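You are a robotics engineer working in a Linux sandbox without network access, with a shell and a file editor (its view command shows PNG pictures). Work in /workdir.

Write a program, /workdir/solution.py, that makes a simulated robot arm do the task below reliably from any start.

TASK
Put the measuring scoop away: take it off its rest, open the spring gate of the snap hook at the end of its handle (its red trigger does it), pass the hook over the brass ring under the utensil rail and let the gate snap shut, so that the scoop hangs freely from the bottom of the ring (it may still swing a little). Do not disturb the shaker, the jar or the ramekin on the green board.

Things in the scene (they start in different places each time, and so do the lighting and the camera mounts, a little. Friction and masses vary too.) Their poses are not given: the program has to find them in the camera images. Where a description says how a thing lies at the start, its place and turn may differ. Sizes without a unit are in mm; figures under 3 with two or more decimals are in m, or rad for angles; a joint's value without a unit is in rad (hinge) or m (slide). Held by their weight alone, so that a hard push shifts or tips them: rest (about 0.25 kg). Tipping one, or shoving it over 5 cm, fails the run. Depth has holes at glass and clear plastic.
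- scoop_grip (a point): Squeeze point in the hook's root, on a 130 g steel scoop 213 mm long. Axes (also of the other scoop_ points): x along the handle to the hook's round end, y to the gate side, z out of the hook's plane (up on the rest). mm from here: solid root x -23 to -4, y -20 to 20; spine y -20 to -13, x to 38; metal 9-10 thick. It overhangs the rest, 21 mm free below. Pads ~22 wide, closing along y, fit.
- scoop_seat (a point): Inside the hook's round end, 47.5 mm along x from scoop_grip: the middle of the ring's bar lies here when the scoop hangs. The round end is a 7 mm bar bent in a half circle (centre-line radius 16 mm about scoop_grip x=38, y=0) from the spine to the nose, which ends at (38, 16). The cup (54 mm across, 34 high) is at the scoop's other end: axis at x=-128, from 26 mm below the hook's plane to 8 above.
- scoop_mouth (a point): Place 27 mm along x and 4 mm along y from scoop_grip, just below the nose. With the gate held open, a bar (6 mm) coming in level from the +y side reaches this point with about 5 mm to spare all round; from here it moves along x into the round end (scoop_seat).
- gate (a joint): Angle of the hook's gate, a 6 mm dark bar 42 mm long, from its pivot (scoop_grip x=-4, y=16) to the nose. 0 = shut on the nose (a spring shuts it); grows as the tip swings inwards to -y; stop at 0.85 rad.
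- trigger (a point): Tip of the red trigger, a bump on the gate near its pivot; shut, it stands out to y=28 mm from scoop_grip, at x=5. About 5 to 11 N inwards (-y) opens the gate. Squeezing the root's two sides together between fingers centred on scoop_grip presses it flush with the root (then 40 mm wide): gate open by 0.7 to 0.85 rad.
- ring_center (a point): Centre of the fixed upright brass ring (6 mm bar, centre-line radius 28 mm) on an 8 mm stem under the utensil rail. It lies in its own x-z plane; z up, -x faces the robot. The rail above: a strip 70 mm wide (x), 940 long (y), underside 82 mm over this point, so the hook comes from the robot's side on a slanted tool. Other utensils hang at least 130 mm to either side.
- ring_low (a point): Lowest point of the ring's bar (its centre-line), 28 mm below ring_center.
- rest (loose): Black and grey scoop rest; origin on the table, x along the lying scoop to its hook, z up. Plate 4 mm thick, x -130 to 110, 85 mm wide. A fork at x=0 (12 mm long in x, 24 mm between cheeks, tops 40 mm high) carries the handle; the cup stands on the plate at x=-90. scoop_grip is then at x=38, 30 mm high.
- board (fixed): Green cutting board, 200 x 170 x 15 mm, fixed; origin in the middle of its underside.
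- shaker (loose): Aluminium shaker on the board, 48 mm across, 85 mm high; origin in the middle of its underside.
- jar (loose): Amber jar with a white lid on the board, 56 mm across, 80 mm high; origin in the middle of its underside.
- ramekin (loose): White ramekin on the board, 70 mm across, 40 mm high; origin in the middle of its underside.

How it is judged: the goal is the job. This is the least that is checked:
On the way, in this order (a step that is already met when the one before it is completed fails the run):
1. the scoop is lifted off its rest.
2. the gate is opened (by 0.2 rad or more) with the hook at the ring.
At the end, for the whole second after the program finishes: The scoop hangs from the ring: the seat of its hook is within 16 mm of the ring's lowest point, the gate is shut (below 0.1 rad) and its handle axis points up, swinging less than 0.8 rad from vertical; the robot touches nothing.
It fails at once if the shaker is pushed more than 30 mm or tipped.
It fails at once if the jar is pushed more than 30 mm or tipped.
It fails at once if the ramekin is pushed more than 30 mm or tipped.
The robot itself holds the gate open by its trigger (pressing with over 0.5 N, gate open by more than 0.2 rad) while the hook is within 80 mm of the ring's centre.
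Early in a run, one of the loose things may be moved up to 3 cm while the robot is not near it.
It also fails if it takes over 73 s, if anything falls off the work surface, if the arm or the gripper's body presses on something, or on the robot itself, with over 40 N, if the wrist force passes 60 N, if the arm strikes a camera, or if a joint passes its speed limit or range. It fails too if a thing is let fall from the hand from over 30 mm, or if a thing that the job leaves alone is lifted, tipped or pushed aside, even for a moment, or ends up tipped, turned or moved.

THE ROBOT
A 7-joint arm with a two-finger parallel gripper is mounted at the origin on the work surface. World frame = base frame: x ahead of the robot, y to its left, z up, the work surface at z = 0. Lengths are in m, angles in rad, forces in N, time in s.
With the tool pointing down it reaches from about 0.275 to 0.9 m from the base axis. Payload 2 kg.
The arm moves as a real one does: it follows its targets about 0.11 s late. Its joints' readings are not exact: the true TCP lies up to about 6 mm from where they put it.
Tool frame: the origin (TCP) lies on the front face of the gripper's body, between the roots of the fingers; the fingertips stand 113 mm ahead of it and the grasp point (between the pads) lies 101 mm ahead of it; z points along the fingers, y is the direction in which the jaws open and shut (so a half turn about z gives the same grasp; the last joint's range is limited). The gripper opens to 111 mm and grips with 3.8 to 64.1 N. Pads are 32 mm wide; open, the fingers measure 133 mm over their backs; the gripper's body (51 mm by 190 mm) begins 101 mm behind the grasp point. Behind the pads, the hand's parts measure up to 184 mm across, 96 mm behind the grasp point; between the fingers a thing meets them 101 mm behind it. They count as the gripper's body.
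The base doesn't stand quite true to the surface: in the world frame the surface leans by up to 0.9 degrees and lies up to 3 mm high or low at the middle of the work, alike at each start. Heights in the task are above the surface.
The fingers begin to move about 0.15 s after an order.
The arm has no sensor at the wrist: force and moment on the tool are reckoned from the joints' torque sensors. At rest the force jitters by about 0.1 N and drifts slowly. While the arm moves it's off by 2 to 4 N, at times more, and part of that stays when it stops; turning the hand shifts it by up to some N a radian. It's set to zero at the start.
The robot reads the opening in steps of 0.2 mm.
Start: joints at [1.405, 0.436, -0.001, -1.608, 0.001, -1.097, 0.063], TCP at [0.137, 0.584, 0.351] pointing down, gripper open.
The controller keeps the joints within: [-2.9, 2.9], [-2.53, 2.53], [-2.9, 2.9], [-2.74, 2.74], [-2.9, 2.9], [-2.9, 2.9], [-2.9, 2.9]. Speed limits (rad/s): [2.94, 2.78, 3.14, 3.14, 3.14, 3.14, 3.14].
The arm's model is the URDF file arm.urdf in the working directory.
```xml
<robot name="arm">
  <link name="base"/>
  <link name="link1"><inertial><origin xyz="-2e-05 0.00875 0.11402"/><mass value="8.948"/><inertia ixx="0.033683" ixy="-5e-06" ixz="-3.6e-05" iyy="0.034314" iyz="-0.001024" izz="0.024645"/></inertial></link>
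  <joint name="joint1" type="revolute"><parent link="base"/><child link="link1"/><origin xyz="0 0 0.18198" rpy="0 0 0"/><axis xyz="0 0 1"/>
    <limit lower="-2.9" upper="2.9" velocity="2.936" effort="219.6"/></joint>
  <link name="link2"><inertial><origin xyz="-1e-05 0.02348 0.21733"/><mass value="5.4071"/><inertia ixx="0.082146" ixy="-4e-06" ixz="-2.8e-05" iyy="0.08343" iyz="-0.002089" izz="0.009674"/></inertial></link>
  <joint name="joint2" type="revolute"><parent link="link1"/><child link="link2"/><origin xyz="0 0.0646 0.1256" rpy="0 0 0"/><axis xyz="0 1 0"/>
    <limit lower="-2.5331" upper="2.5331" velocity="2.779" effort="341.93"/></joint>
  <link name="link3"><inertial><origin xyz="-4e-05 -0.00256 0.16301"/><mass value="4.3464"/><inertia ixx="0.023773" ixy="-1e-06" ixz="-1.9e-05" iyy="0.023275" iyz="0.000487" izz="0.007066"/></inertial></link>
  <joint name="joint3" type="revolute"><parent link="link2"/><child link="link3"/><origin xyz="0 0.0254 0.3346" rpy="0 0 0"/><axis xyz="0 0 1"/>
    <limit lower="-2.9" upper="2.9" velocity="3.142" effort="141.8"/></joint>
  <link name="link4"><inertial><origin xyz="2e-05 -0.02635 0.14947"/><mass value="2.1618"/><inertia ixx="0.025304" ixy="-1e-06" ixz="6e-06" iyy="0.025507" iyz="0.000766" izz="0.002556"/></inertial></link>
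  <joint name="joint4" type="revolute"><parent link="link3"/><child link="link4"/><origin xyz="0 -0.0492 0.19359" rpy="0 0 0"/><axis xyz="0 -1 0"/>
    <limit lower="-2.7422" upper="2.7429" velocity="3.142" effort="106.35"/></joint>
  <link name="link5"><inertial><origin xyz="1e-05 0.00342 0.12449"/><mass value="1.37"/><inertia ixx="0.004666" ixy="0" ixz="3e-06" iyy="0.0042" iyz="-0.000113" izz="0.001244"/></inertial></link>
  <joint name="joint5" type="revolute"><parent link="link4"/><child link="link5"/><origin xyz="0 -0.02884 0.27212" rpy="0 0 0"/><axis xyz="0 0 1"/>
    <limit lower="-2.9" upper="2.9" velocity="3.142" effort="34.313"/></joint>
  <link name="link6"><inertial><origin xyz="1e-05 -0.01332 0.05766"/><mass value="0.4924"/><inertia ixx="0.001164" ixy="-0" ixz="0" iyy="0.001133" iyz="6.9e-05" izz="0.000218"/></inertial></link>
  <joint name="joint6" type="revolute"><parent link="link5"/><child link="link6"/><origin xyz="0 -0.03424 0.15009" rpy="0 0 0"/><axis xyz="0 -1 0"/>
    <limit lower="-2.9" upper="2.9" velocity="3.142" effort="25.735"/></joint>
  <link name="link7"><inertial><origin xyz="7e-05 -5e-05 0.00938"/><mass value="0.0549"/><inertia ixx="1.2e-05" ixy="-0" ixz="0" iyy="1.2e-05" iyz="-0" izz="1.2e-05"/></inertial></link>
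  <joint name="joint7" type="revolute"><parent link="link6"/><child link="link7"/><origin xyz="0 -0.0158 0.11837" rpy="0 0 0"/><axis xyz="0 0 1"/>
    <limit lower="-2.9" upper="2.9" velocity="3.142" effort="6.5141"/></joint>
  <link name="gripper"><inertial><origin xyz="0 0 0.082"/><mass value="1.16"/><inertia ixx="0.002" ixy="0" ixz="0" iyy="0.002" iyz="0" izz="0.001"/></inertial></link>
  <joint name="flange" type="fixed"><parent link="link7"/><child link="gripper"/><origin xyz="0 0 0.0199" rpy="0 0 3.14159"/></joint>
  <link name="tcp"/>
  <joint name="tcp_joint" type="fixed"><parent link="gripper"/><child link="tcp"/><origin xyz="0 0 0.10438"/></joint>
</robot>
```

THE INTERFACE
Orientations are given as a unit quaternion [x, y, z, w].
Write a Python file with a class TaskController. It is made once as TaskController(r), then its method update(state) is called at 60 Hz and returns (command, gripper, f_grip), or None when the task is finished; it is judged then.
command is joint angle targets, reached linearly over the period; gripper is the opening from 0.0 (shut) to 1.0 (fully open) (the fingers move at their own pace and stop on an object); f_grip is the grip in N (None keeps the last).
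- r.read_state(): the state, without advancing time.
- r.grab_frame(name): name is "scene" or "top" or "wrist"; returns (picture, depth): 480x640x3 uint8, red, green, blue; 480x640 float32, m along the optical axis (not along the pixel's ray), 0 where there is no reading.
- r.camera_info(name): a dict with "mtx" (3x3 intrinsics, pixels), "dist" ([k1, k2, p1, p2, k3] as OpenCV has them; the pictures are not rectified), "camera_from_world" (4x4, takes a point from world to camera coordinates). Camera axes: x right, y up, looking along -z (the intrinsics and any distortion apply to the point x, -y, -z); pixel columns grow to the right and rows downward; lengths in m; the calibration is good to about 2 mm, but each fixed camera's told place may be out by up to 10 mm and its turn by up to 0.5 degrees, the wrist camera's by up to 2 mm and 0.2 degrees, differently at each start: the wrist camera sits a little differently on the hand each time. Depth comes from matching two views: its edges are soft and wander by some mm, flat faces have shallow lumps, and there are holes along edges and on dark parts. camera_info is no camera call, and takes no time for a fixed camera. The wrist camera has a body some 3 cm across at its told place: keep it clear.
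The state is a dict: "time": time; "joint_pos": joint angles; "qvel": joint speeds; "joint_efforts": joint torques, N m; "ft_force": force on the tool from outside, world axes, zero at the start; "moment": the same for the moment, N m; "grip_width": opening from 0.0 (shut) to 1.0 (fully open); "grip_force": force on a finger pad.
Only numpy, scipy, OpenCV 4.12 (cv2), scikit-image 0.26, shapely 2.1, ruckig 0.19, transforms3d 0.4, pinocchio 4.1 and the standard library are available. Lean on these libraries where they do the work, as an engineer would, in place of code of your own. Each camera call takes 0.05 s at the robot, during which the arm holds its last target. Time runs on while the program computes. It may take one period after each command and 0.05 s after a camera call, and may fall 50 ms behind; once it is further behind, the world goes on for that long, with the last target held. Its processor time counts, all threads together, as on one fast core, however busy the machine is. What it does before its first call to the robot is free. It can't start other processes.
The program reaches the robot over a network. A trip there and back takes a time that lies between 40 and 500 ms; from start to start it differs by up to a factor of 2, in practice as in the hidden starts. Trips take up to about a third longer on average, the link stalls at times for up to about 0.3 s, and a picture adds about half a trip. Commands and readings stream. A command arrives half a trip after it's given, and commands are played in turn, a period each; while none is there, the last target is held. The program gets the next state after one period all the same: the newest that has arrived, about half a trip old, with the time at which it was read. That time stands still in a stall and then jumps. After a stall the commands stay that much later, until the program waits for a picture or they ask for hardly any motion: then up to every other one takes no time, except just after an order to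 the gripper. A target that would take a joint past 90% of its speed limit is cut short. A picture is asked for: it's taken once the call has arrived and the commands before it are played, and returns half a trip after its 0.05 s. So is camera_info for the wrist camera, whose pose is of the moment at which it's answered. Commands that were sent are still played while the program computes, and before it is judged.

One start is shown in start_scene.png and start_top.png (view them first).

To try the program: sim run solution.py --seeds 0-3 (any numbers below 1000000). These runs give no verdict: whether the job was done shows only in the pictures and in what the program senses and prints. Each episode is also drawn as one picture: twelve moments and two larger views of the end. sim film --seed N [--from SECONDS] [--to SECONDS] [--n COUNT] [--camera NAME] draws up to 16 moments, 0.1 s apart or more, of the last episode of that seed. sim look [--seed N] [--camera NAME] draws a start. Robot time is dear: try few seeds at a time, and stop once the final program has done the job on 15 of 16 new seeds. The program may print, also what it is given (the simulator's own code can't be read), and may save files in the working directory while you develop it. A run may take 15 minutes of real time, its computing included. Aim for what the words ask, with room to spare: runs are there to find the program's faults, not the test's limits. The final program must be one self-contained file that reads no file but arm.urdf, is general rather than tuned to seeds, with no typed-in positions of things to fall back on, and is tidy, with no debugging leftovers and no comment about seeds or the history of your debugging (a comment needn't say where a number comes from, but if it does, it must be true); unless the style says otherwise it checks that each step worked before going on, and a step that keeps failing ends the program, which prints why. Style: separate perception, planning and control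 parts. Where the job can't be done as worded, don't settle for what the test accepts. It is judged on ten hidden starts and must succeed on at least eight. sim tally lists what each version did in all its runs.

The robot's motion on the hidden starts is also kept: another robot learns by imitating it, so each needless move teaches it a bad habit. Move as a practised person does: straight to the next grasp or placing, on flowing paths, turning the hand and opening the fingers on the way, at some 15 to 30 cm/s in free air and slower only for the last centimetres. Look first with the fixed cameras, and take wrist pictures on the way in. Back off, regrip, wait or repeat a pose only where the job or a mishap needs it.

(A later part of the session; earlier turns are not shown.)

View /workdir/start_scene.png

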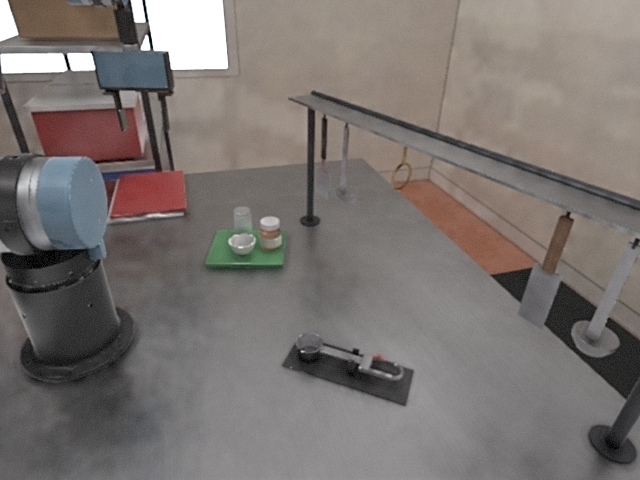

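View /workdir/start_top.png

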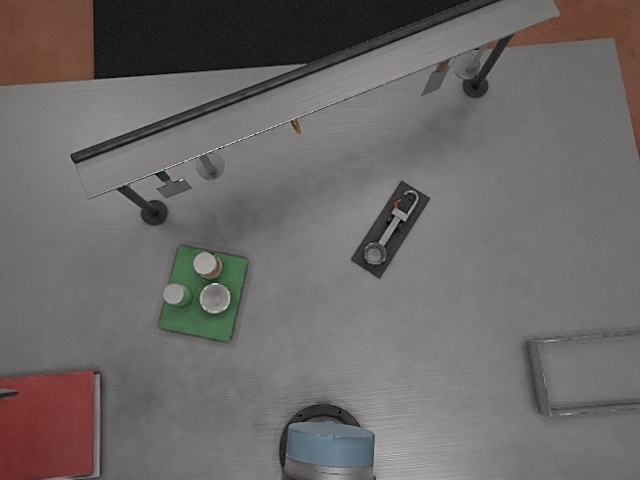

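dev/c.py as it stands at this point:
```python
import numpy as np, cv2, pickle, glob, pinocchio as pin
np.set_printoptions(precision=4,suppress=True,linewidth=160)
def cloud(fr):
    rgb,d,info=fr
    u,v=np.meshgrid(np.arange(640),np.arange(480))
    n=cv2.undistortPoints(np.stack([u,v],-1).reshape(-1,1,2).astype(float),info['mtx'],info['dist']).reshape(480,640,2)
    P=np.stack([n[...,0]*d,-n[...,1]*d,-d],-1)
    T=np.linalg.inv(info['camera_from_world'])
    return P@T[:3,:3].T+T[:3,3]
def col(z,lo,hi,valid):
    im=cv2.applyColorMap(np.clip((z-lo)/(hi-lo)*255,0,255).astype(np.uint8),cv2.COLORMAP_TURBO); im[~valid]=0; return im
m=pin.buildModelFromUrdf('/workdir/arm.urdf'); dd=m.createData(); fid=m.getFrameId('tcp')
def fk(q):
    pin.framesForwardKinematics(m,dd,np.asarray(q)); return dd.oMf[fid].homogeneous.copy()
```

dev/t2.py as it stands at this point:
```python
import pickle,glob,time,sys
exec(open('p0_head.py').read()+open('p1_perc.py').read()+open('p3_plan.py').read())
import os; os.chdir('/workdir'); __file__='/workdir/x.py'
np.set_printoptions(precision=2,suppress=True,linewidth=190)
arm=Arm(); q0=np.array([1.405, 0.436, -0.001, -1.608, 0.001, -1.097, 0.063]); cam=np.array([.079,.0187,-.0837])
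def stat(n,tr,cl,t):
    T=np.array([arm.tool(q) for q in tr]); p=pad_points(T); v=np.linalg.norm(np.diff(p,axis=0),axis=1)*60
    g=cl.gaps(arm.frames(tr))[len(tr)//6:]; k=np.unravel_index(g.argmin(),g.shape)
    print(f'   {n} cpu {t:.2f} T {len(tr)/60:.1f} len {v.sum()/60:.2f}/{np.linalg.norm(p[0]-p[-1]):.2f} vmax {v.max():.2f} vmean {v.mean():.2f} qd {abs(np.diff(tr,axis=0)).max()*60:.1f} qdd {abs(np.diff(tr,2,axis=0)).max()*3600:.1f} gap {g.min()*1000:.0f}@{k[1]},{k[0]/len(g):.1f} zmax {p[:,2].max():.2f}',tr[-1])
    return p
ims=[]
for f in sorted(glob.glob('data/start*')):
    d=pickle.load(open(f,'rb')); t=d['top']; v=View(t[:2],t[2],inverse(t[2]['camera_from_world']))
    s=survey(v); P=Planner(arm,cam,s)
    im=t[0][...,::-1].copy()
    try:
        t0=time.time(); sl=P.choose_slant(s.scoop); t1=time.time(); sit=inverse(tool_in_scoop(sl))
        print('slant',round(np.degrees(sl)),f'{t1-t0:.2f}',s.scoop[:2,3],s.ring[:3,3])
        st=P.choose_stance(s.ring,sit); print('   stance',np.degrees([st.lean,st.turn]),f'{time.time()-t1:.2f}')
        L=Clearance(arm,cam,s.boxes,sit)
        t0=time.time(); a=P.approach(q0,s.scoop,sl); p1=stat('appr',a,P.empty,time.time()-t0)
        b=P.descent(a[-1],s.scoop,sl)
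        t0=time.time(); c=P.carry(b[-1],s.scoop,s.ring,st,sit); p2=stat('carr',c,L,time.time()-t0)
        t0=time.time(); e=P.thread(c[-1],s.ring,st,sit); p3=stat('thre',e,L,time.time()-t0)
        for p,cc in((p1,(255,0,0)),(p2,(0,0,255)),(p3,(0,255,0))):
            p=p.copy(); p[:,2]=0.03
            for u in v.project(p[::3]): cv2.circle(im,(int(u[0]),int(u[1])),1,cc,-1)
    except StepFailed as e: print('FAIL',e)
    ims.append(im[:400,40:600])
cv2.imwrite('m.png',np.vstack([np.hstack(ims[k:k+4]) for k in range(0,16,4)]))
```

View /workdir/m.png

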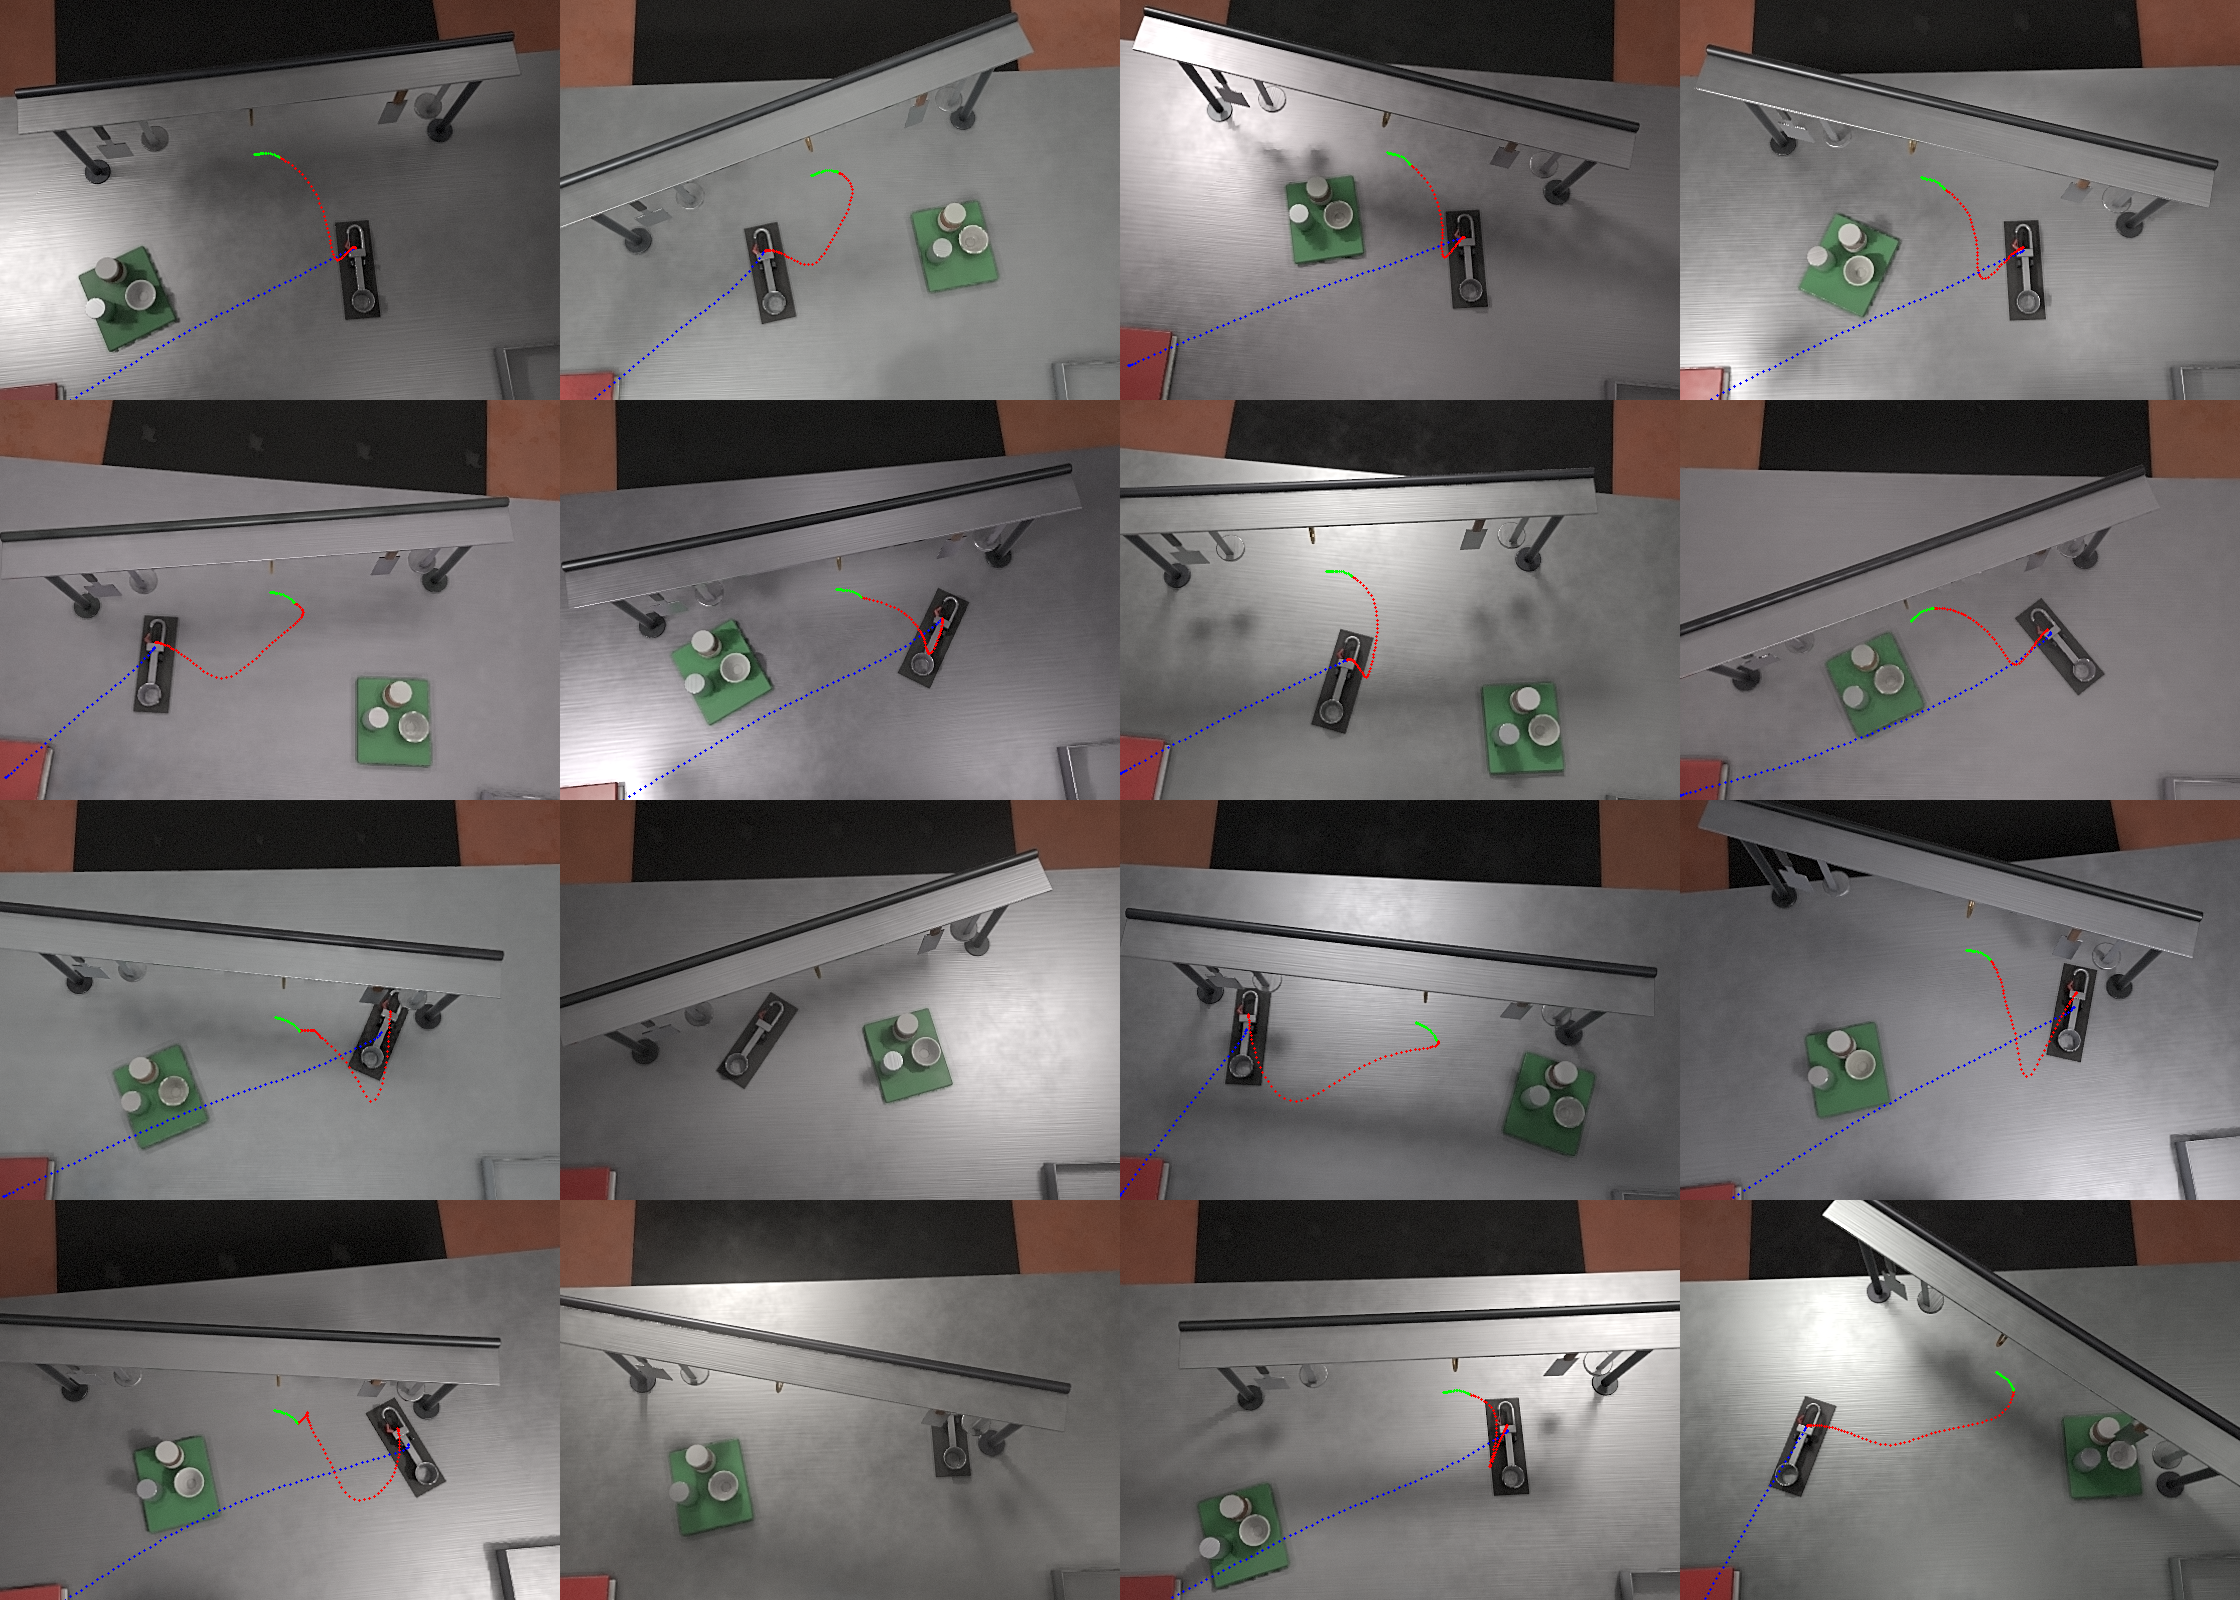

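```bash
cd /workdir/dev; cat > p4_probe.py <<'E'
import pickle,time
class TaskController:
    def __init__(self,r):
        self.r=r; self.arm=Arm(); self.log={'states':[],'views':{}}; self.g=1.0; self.f=None
        self.steps=self.job(); self.q=None
    def update(self,st):
        self.st=st
        try: self.q=next(self.steps)
        except StopIteration:
            f='/workdir/data/probe_%d.pkl'%time.time_ns(); pickle.dump(self.log,open(f,'wb')); print(f); return None
        self.log['states'].append((st,self.q,self.g))
        return self.q,self.g,self.f
    def wrist(self,name):
        fr=self.r.grab_frame('wrist'); st=self.r.read_state()
        T=self.arm.tool(st['joint_pos'])
        self.log['views'][name]=(fr,self.info,T@self.mount,T,st)
        print(name,st['time'],self.st['time'],np.abs(st['joint_pos']-self.q).max())
        return View(fr,self.info,T@self.mount)
    def scene(self,name):
        for n in ('scene','top'):
            I=self.r.camera_info(n); self.log['views'][name+n]=(self.r.grab_frame(n),I,inverse(I['camera_from_world']),None,self.r.read_state())
    def job(self):
        r=self.r; I=r.camera_info('top'); fr=r.grab_frame('top')
        self.info=r.camera_info('wrist'); q=r.read_state()['joint_pos']
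        self.mount=inverse(self.arm.tool(q))@inverse(self.info['camera_from_world'])
        s=survey(View(fr,I,inverse(I['camera_from_world']))); self.log['scene']=(s.scoop,s.ring)
        P=Planner(self.arm,self.mount[:3,3],s); sl=P.choose_slant(s.scoop)
        self.g=0.08/FULL_OPENING
        yield from P.approach(q,s.scoop,sl)
        for _ in range(6): yield self.q
        v=self.wrist('hover'); cl=v.cloud(); tb=Table(cl)
        pl,sc=ScoopMatcher(v,tb.height(cl),tb,9).search(np.array([*s.scoop[:2,3],heading(s.scoop)]),0.045,0.2,(19,7,5,5))
        scoop=tb.frame(*pl,GRIP_HEIGHT); print('scoop',sc,scoop[:3,3]-s.scoop[:3,3],heading(scoop)-heading(s.scoop),tb.plane)
        self.log['scoop']=scoop; self.log['slant']=sl
        yield from P.descent(self.q,scoop,sl)
        for _ in range(6): yield self.q
        self.wrist('open'); self.scene('grasp')
        self.g=0.0; self.f=55
        for _ in range(60): yield self.q
        print('width',self.st['grip_width']*111,self.st['grip_force'],self.st['ft_force'])
        self.wrist('closed')
        sit=inverse(tool_in_scoop(sl)); st=P.choose_stance(s.ring,sit); print(np.degrees(sl),st)
        yield from P.carry(self.q,scoop,s.ring,st,sit)
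        for _ in range(6): yield self.q
        self.wrist('ring'); self.scene('ring')
        print('width',self.st['grip_width']*111,self.st['grip_force'],self.st['ft_force'])
E
cat p0_head.py p1_perc.py p3_plan.py p4_probe.py > ../probe.py; cd ..; sim run probe.py --seeds 4,109
```

```text
seed 4: ran (12.31 s, 0.42 s of it while the program computed)
  peaks (forces smoothed over 0.04 s; joint_speed as a share of its limit): {'wrist_N': 2.28, 'joint_speed': 0.5}
  printed:
    hover 3.05 2.8083 0.001113404408982402
    scoop 0.87102777 [-0.00166667 -0.0025     -0.00400659] -1.550872468457365e-05 [-0.01847295 -0.0021369   0.00629226]
    open 4.7833 4.425 0.0007732173052338309
    width 39.66068537506745 54.15871200413676 [ 1.00474652  4.53665582 -1.69153578]
    closed 6.55 6.2667 0.0005759498408649533
    14.999999999999998 Stance(lean=np.float64(0.08726646259971647), turn=np.float64(-0.2792526803190927))
    ring 10.4333 10.1833 0.003852768612294666
    width 39.66068537506745 54.122994843749325 [ 2.25996349  5.41647068 -4.58863988]
    /workdir/data/probe_1799220692241447294.pkl
seed 109: ran (15.62 s, 0.51 s of it while the program computed)
  peaks (forces smoothed over 0.04 s; joint_speed as a share of its limit): {'wrist_N': 3.79, 'joint_speed': 0.49}
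  printed:
    hover 5.4167 4.9167 0.0018660627295518095
    scoop 0.8688987 [ 0.          0.01333333 -0.00217561] -0.025020034173940497 [-0.01381401  0.00171767  0.00848735]
    open 7.2583 6.825 0.0014559580932419491
    width 39.48596869940637 54.94499960709163 [-0.03171434  0.52799469 -0.35795423]
    closed 9.4083 9.025 0.0005366301084222501
    33.0 Stance(lean=np.float64(0.17453292519943295), turn=np.float64(0.13962634015954636))
    ring 13.475 12.9667 0.0011762740346275002
    width 39.48596869940637 54.93194229801702 [ 0.41675455  0.26074182 -3.58541985]
    /workdir/data/probe_1799220693616045993.pkl
seed 4 drawn, picture: /workdir/pics/film_18_4.png
seed 109 drawn, picture: /workdir/pics/film_18_109.png
2 run
```

```bash
cd /workdir/dev; cat > t3.py <<'E'
import pickle,glob,time,sys
exec(open('p0_head.py').read()+open('p1_perc.py').read())
from c import col
ims=[]
for f in sorted(glob.glob('../data/probe*')):
    d=pickle.load(open(f,'rb'))['views']
    ims.append(np.hstack([d[k][0][0][...,::-1] for k in ('hover','closed','ring')]))
    ims.append(np.hstack([col(d[k][0][1],.1,.35,d[k][0][1]>0) for k in ('hover','closed','ring')]))
cv2.imwrite('../m.png',np.vstack(ims))
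ims=[]
for f in sorted(glob.glob('../data/probe*')):
    d=pickle.load(open(f,'rb'))['views']
    ims.append(np.hstack([d[k][0][0][...,::-1] for k in ('graspscene','ringscene','ringtop')]))
cv2.imwrite('../m2.png',np.vstack(ims))
E
python3 t3.py
```

View /workdir/m.png

View /workdir/m2.png

View /workdir/pics/film_18_109.png

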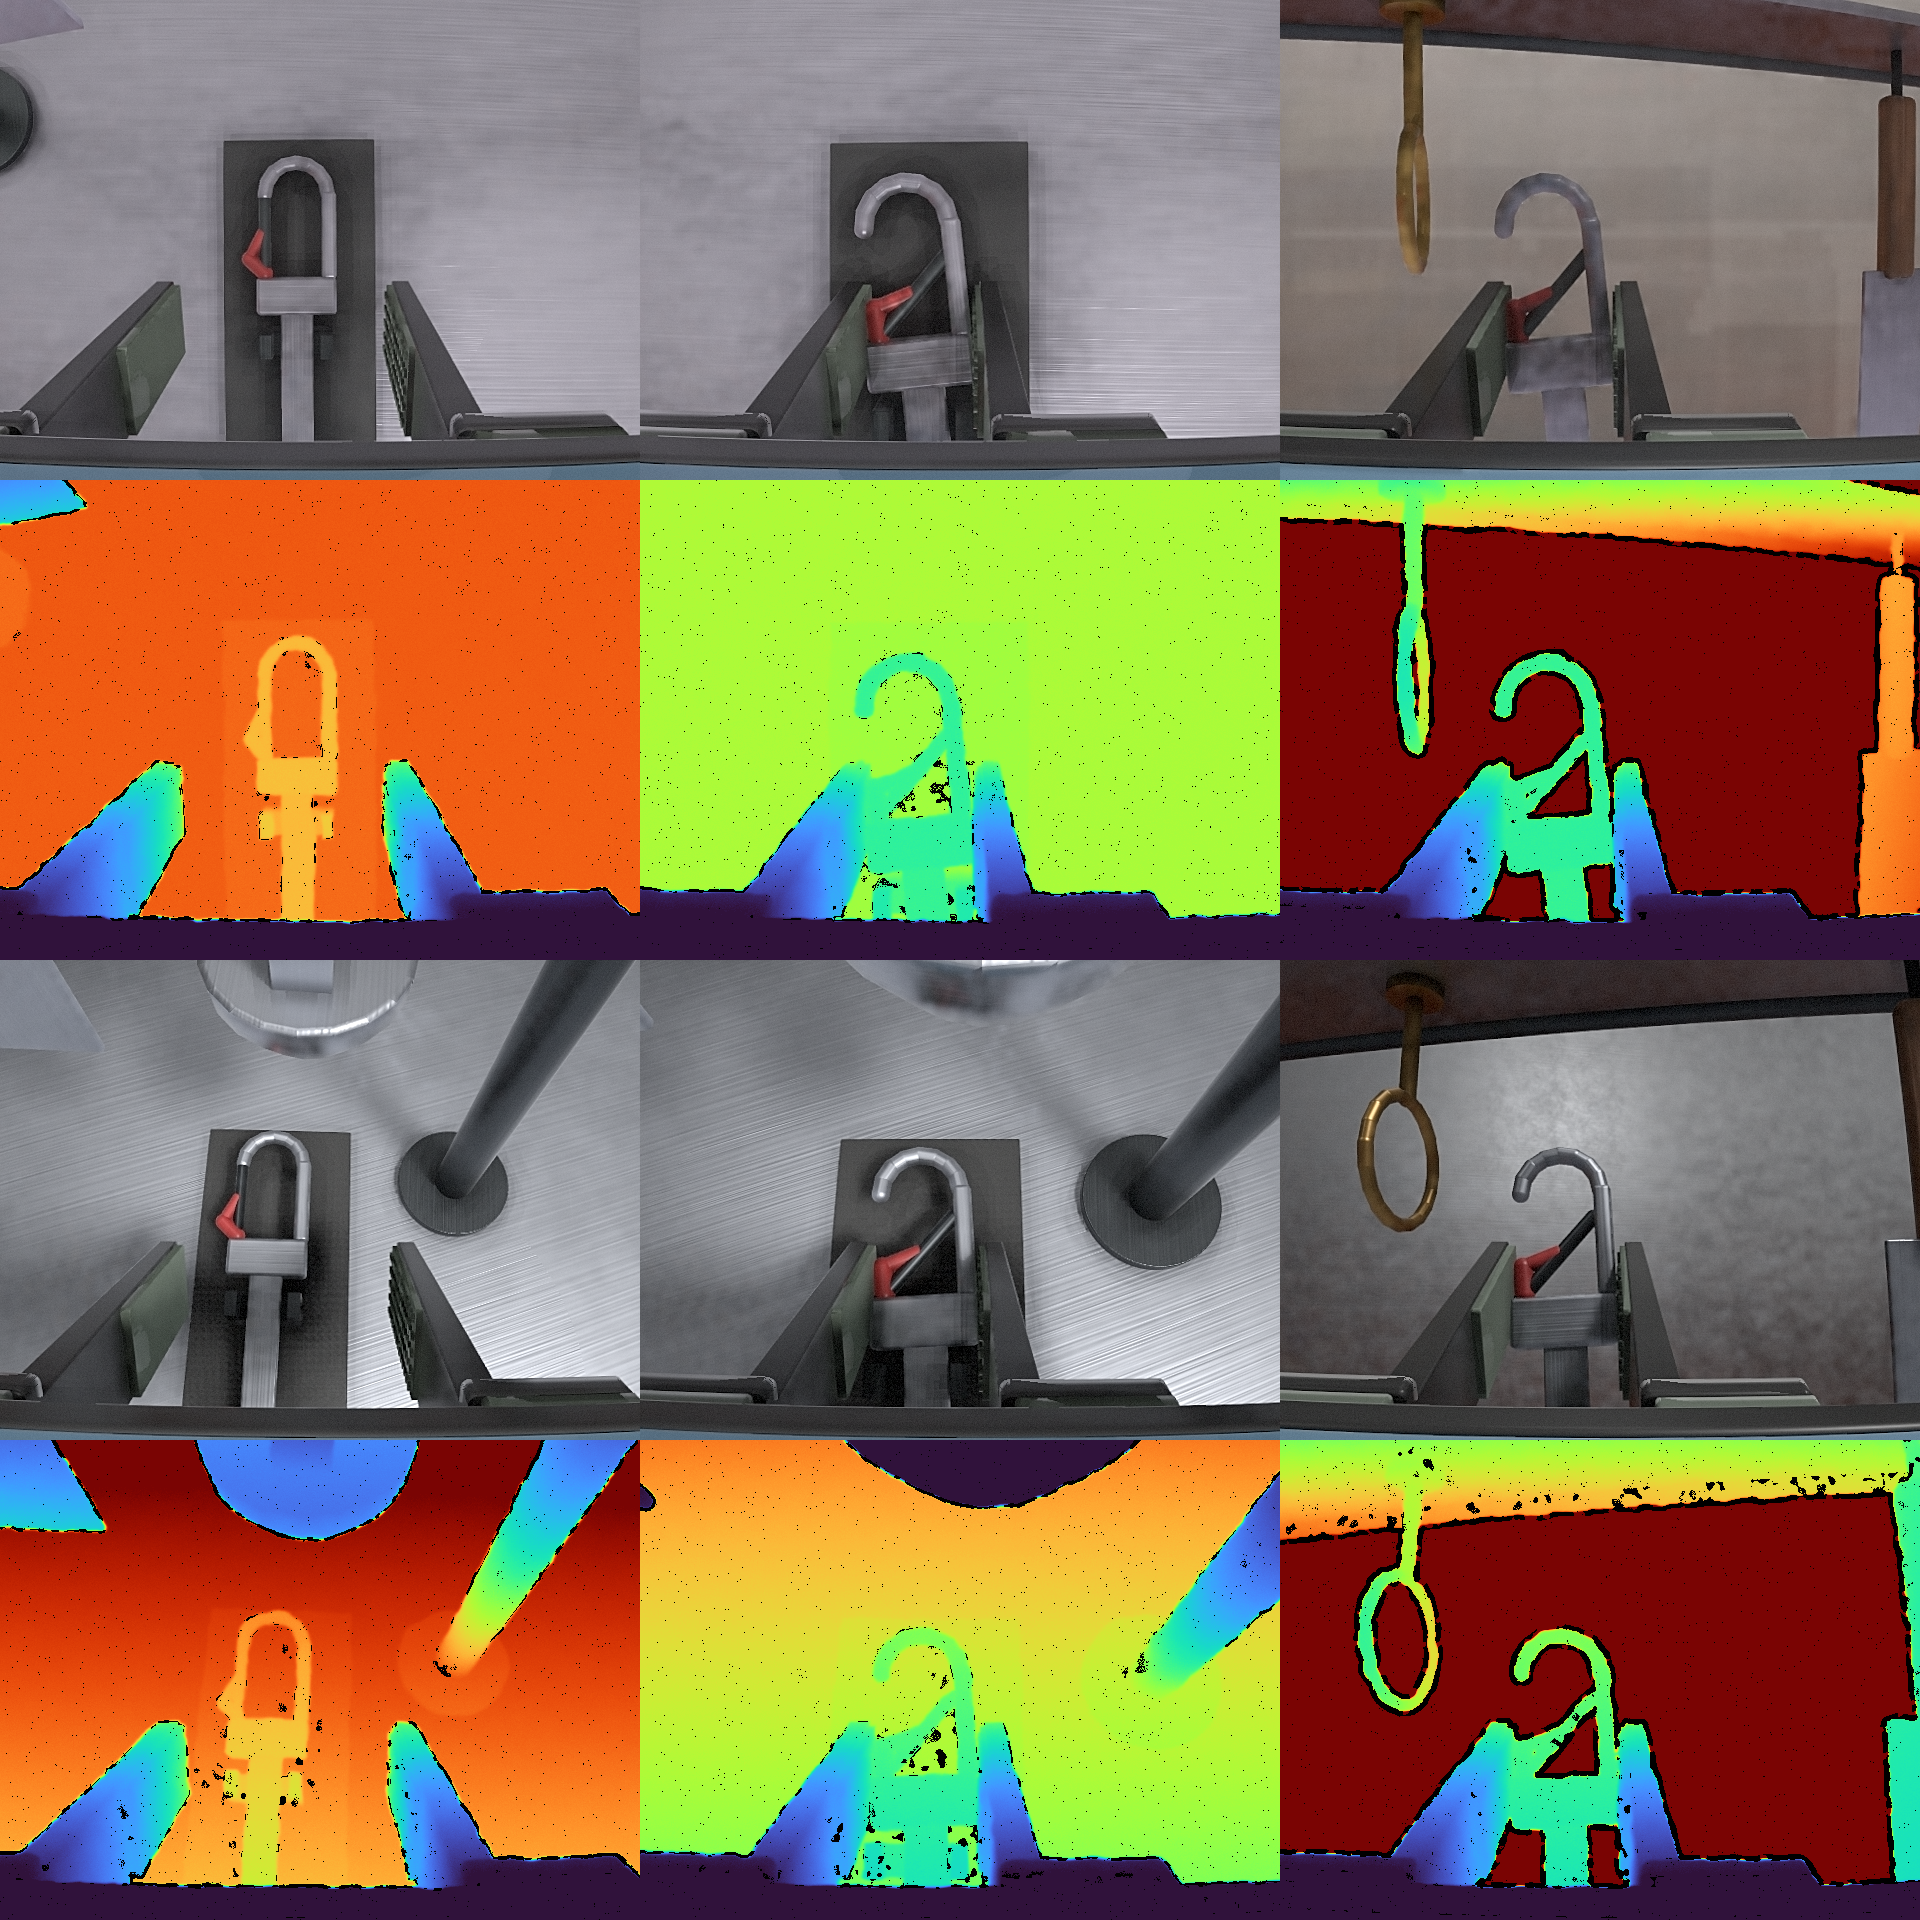

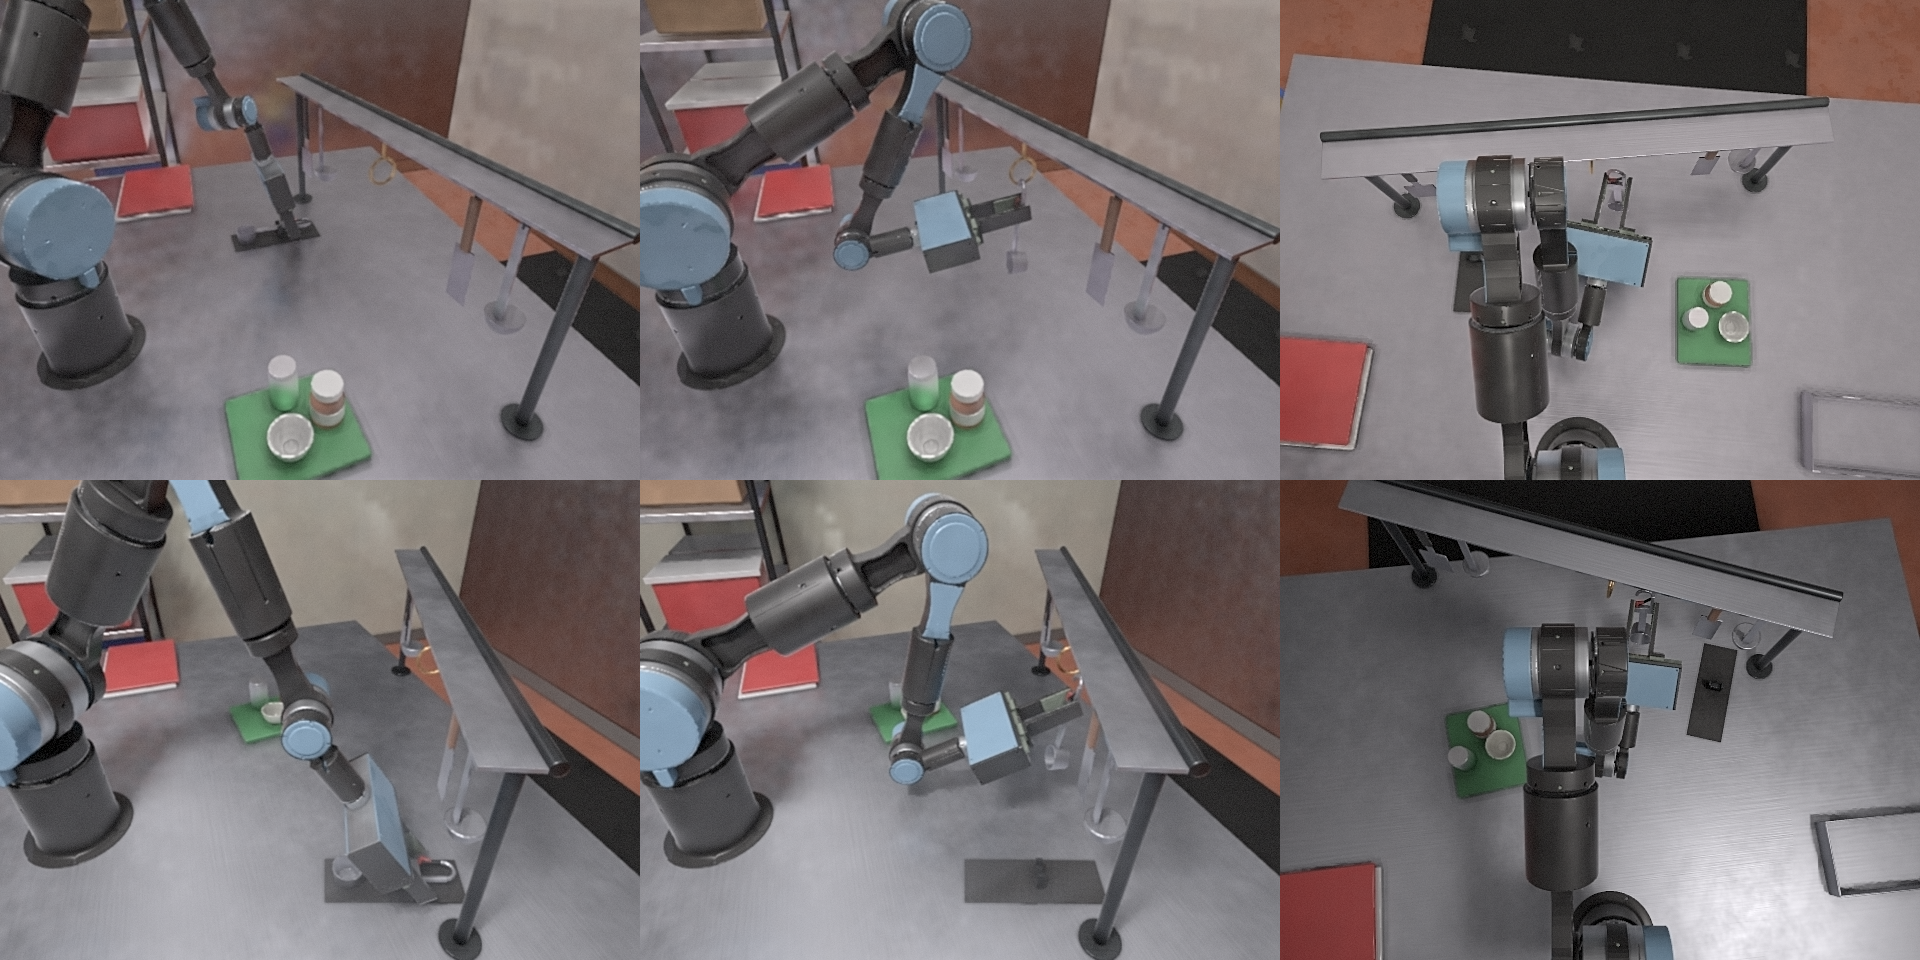

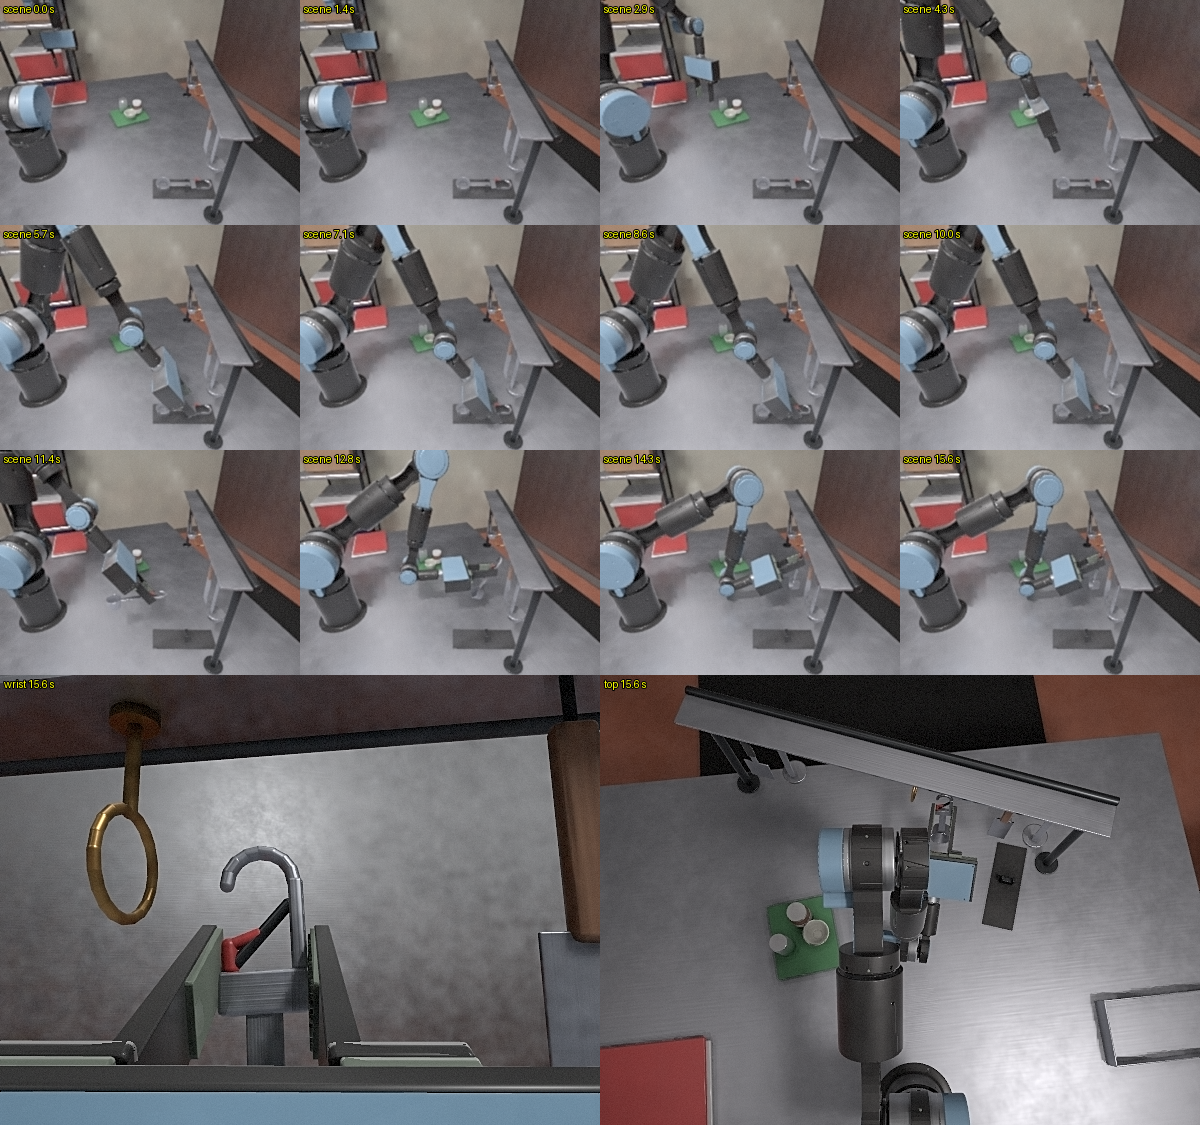

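```bash
cd /workdir/dev; cat > t4.py <<'E'
import pickle,glob,time,sys
exec(open('p0_head.py').read()+open('p1_perc.py').read()+open('p3_plan.py').read())
os.chdir('/workdir'); __file__='/workdir/x.py'
np.set_printoptions(precision=4,suppress=True,linewidth=190)
arm=Arm()
im=np.full((1200,1800,3),255,np.uint8)
cols=[(255,0,0),(0,160,0),(0,0,255),(0,0,0),(200,0,200),(0,160,160),(160,160,0),(100,100,100)]; n=0
for f in sorted(glob.glob('data/probe*')):
    D=pickle.load(open(f,'rb')); d=D['views']
    for k in ('graspscene','ringscene','ringtop','grasptop'):
        fr,I,T,_,st=d[k]; v=View(fr,I,T); c=v.cloud()
        dd=fr[1]; flat=(cv2.dilate(dd,np.ones((3,3)))-cv2.erode(dd,np.ones((3,3))))<.015
        P=c[flat&(dd>0)]; P=P[P[:,2]>.06]
        F=arm.frames([st['joint_pos']])[0]
        for j,(zc) in enumerate((.14,.1,-.1)):
            L=transform(inverse(F[(0,1,3)[j]]),P); L=L[(abs(L[:,0])<.14)&(abs(L[:,1])<.14)&(abs(L[:,2]-zc)<.29)]
            for a in (0,1):
                im[(600+(zc-L[:,2])*2000).astype(int),(j*600+a*300+150+L[:,a]*1000).astype(int)]=cols[n]
        n+=1
    S=D['states']; t=np.array([s[0]['time'] for s in S]); qm=np.array([s[0]['joint_pos'] for s in S]); qc=np.array([s[1] for s in S])
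    pm=np.array([pad_points(arm.tool(q)) for q in qm]); pc=np.array([pad_points(arm.tool(q)) for q in qc])
    dev=np.array([np.min(np.linalg.norm(np.array([np.linspace(pc[i],pc[i+1],10) for i in range(max(0,k-40),min(k+1,len(pc)-1))]).reshape(-1,3)-pm[k],axis=1)) for k in range(1,len(pm))])
    print('dev mm',(dev[::12]*1000).round(1))
    print('width',[(round(s[0]['time'],2),round(s[0]['grip_width']*111,1),round(s[0]['grip_force']),s[0]['ft_force'].round(1).tolist()) for s in S if s[2]==0][:60:3])
for j,zc in enumerate((.14,.1,-.1)):
    for a in (0,1):
        for x in (-.1,-.05,0,.05,.1): im[::4,j*600+a*300+150+int(x*1000)]=128
    for z in np.arange(-.4,.45,.05):
        y=int(600+(zc-z)*2000)
        if 0<=y<1200: im[y,j*600:j*600+600:4]=128; cv2.putText(im,'%.2f'%z,(j*600,y),0,.4,(0,0,0))
cv2.imwrite('m.png',im)
E
python3 t4.py
```

View /workdir/m.png

```text
dev mm [0.  0.  0.6 1.1 0.6 0.5 0.6 0.2 0.6 1.2 1.2 2.2 0.6 0.7 1.2 0.7 1.4 0.5 0.  0.  0.3 0.3 0.3 0.3 0.3 0.2 0.9 1.2 0.5 0.5 0.7 1.5 4.4 4.5 2.5 2.1 2.1 2.6 1.7 1.1 1.2]
width [(4.42, 80.0, 0, [1.4, 4.4, 0.5]), (5.34, 80.0, 0, [1.4, 4.4, -0.2]), (5.4, 80.0, 0, [1.4, 4.5, -0.2]), (5.44, 80.0, 0, [1.4, 4.5, -0.2]), (5.48, 80.0, 0, [1.4, 4.5, -0.2]), (5.52, 80.0, 0, [1.5, 4.5, -0.2]), (5.59, 79.7, 0, [1.5, 4.5, -0.2]), (5.64, 72.0, 0, [1.5, 4.5, -0.2]), (5.69, 59.9, 0, [1.4, 4.5, -0.3]), (5.75, 44.2, 52, [2.2, 7.5, -1.8]), (5.8, 39.7, 54, [1.9, 5.7, -1.8]), (5.84, 39.7, 54, [1.2, 4.4, -1.6]), (5.89, 39.7, 54, [0.9, 4.5, -1.8]), (5.95, 39.7, 54, [0.9, 4.5, -1.7]), (6.0, 39.7, 54, [1.0, 4.6, -1.7]), (6.04, 39.7, 54, [0.9, 4.6, -1.7]), (6.1, 39.7, 54, [0.9, 4.6, -1.7]), (6.14, 39.7, 54, [0.9, 4.5, -1.8]), (6.2, 39.7, 54, [1.0, 4.5, -1.7]), (6.24, 39.7, 54, [1.0, 4.5, -1.7])]
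dev mm [0.  0.  0.1 1.2 0.5 0.7 0.3 0.4 0.5 0.4 0.5 0.5 0.6 0.6 1.3 1.4 1.5 1.6 2.  2.2 2.6 3.3 1.  0.2 0.8 1.9 1.7 2.1 0.  0.  0.1 0.1 0.1 0.1 0.1 1.1 0.8 1.1 2.6 1.4 4.1 2.  0.4 7.3 2.1 0.3 1.1
 0.7 1.4 3.1]
width [(6.83, 80.0, 0, [0.7, 0.7, -0.3]), (8.06, 80.0, 0, [0.1, 1.0, 1.5]), (8.08, 80.0, 0, [-0.0, 0.9, 1.5]), (8.18, 80.0, 0, [0.0, 1.0, 1.4]), (8.22, 80.0, 0, [0.0, 1.0, 1.5]), (8.28, 80.0, 0, [0.1, 1.0, 1.4]), (8.32, 80.0, 0, [0.0, 1.0, 1.4]), (8.38, 80.0, 0, [-0.0, 1.0, 1.5]), (8.43, 73.7, 0, [0.1, 1.1, 1.4]), (8.48, 62.0, 0, [0.1, 1.1, 1.4]), (8.53, 48.6, 0, [-0.1, 0.7, 1.6]), (8.57, 39.8, 42, [-2.0, -0.8, 2.1]), (8.62, 39.5, 55, [-0.1, 0.4, -0.0]), (8.67, 39.5, 55, [0.0, 0.7, -0.4]), (8.73, 39.5, 55, [-0.2, 0.5, -0.4]), (8.76, 39.5, 55, [-0.3, 0.7, -0.4]), (8.81, 39.5, 55, [-0.3, 0.7, -0.4]), (8.88, 39.5, 55, [-0.2, 0.5, -0.4]), (8.91, 39.5, 55, [-0.1, 0.5, -0.4]), (8.97, 39.5, 55, [-0.1, 0.6, -0.4])]
```

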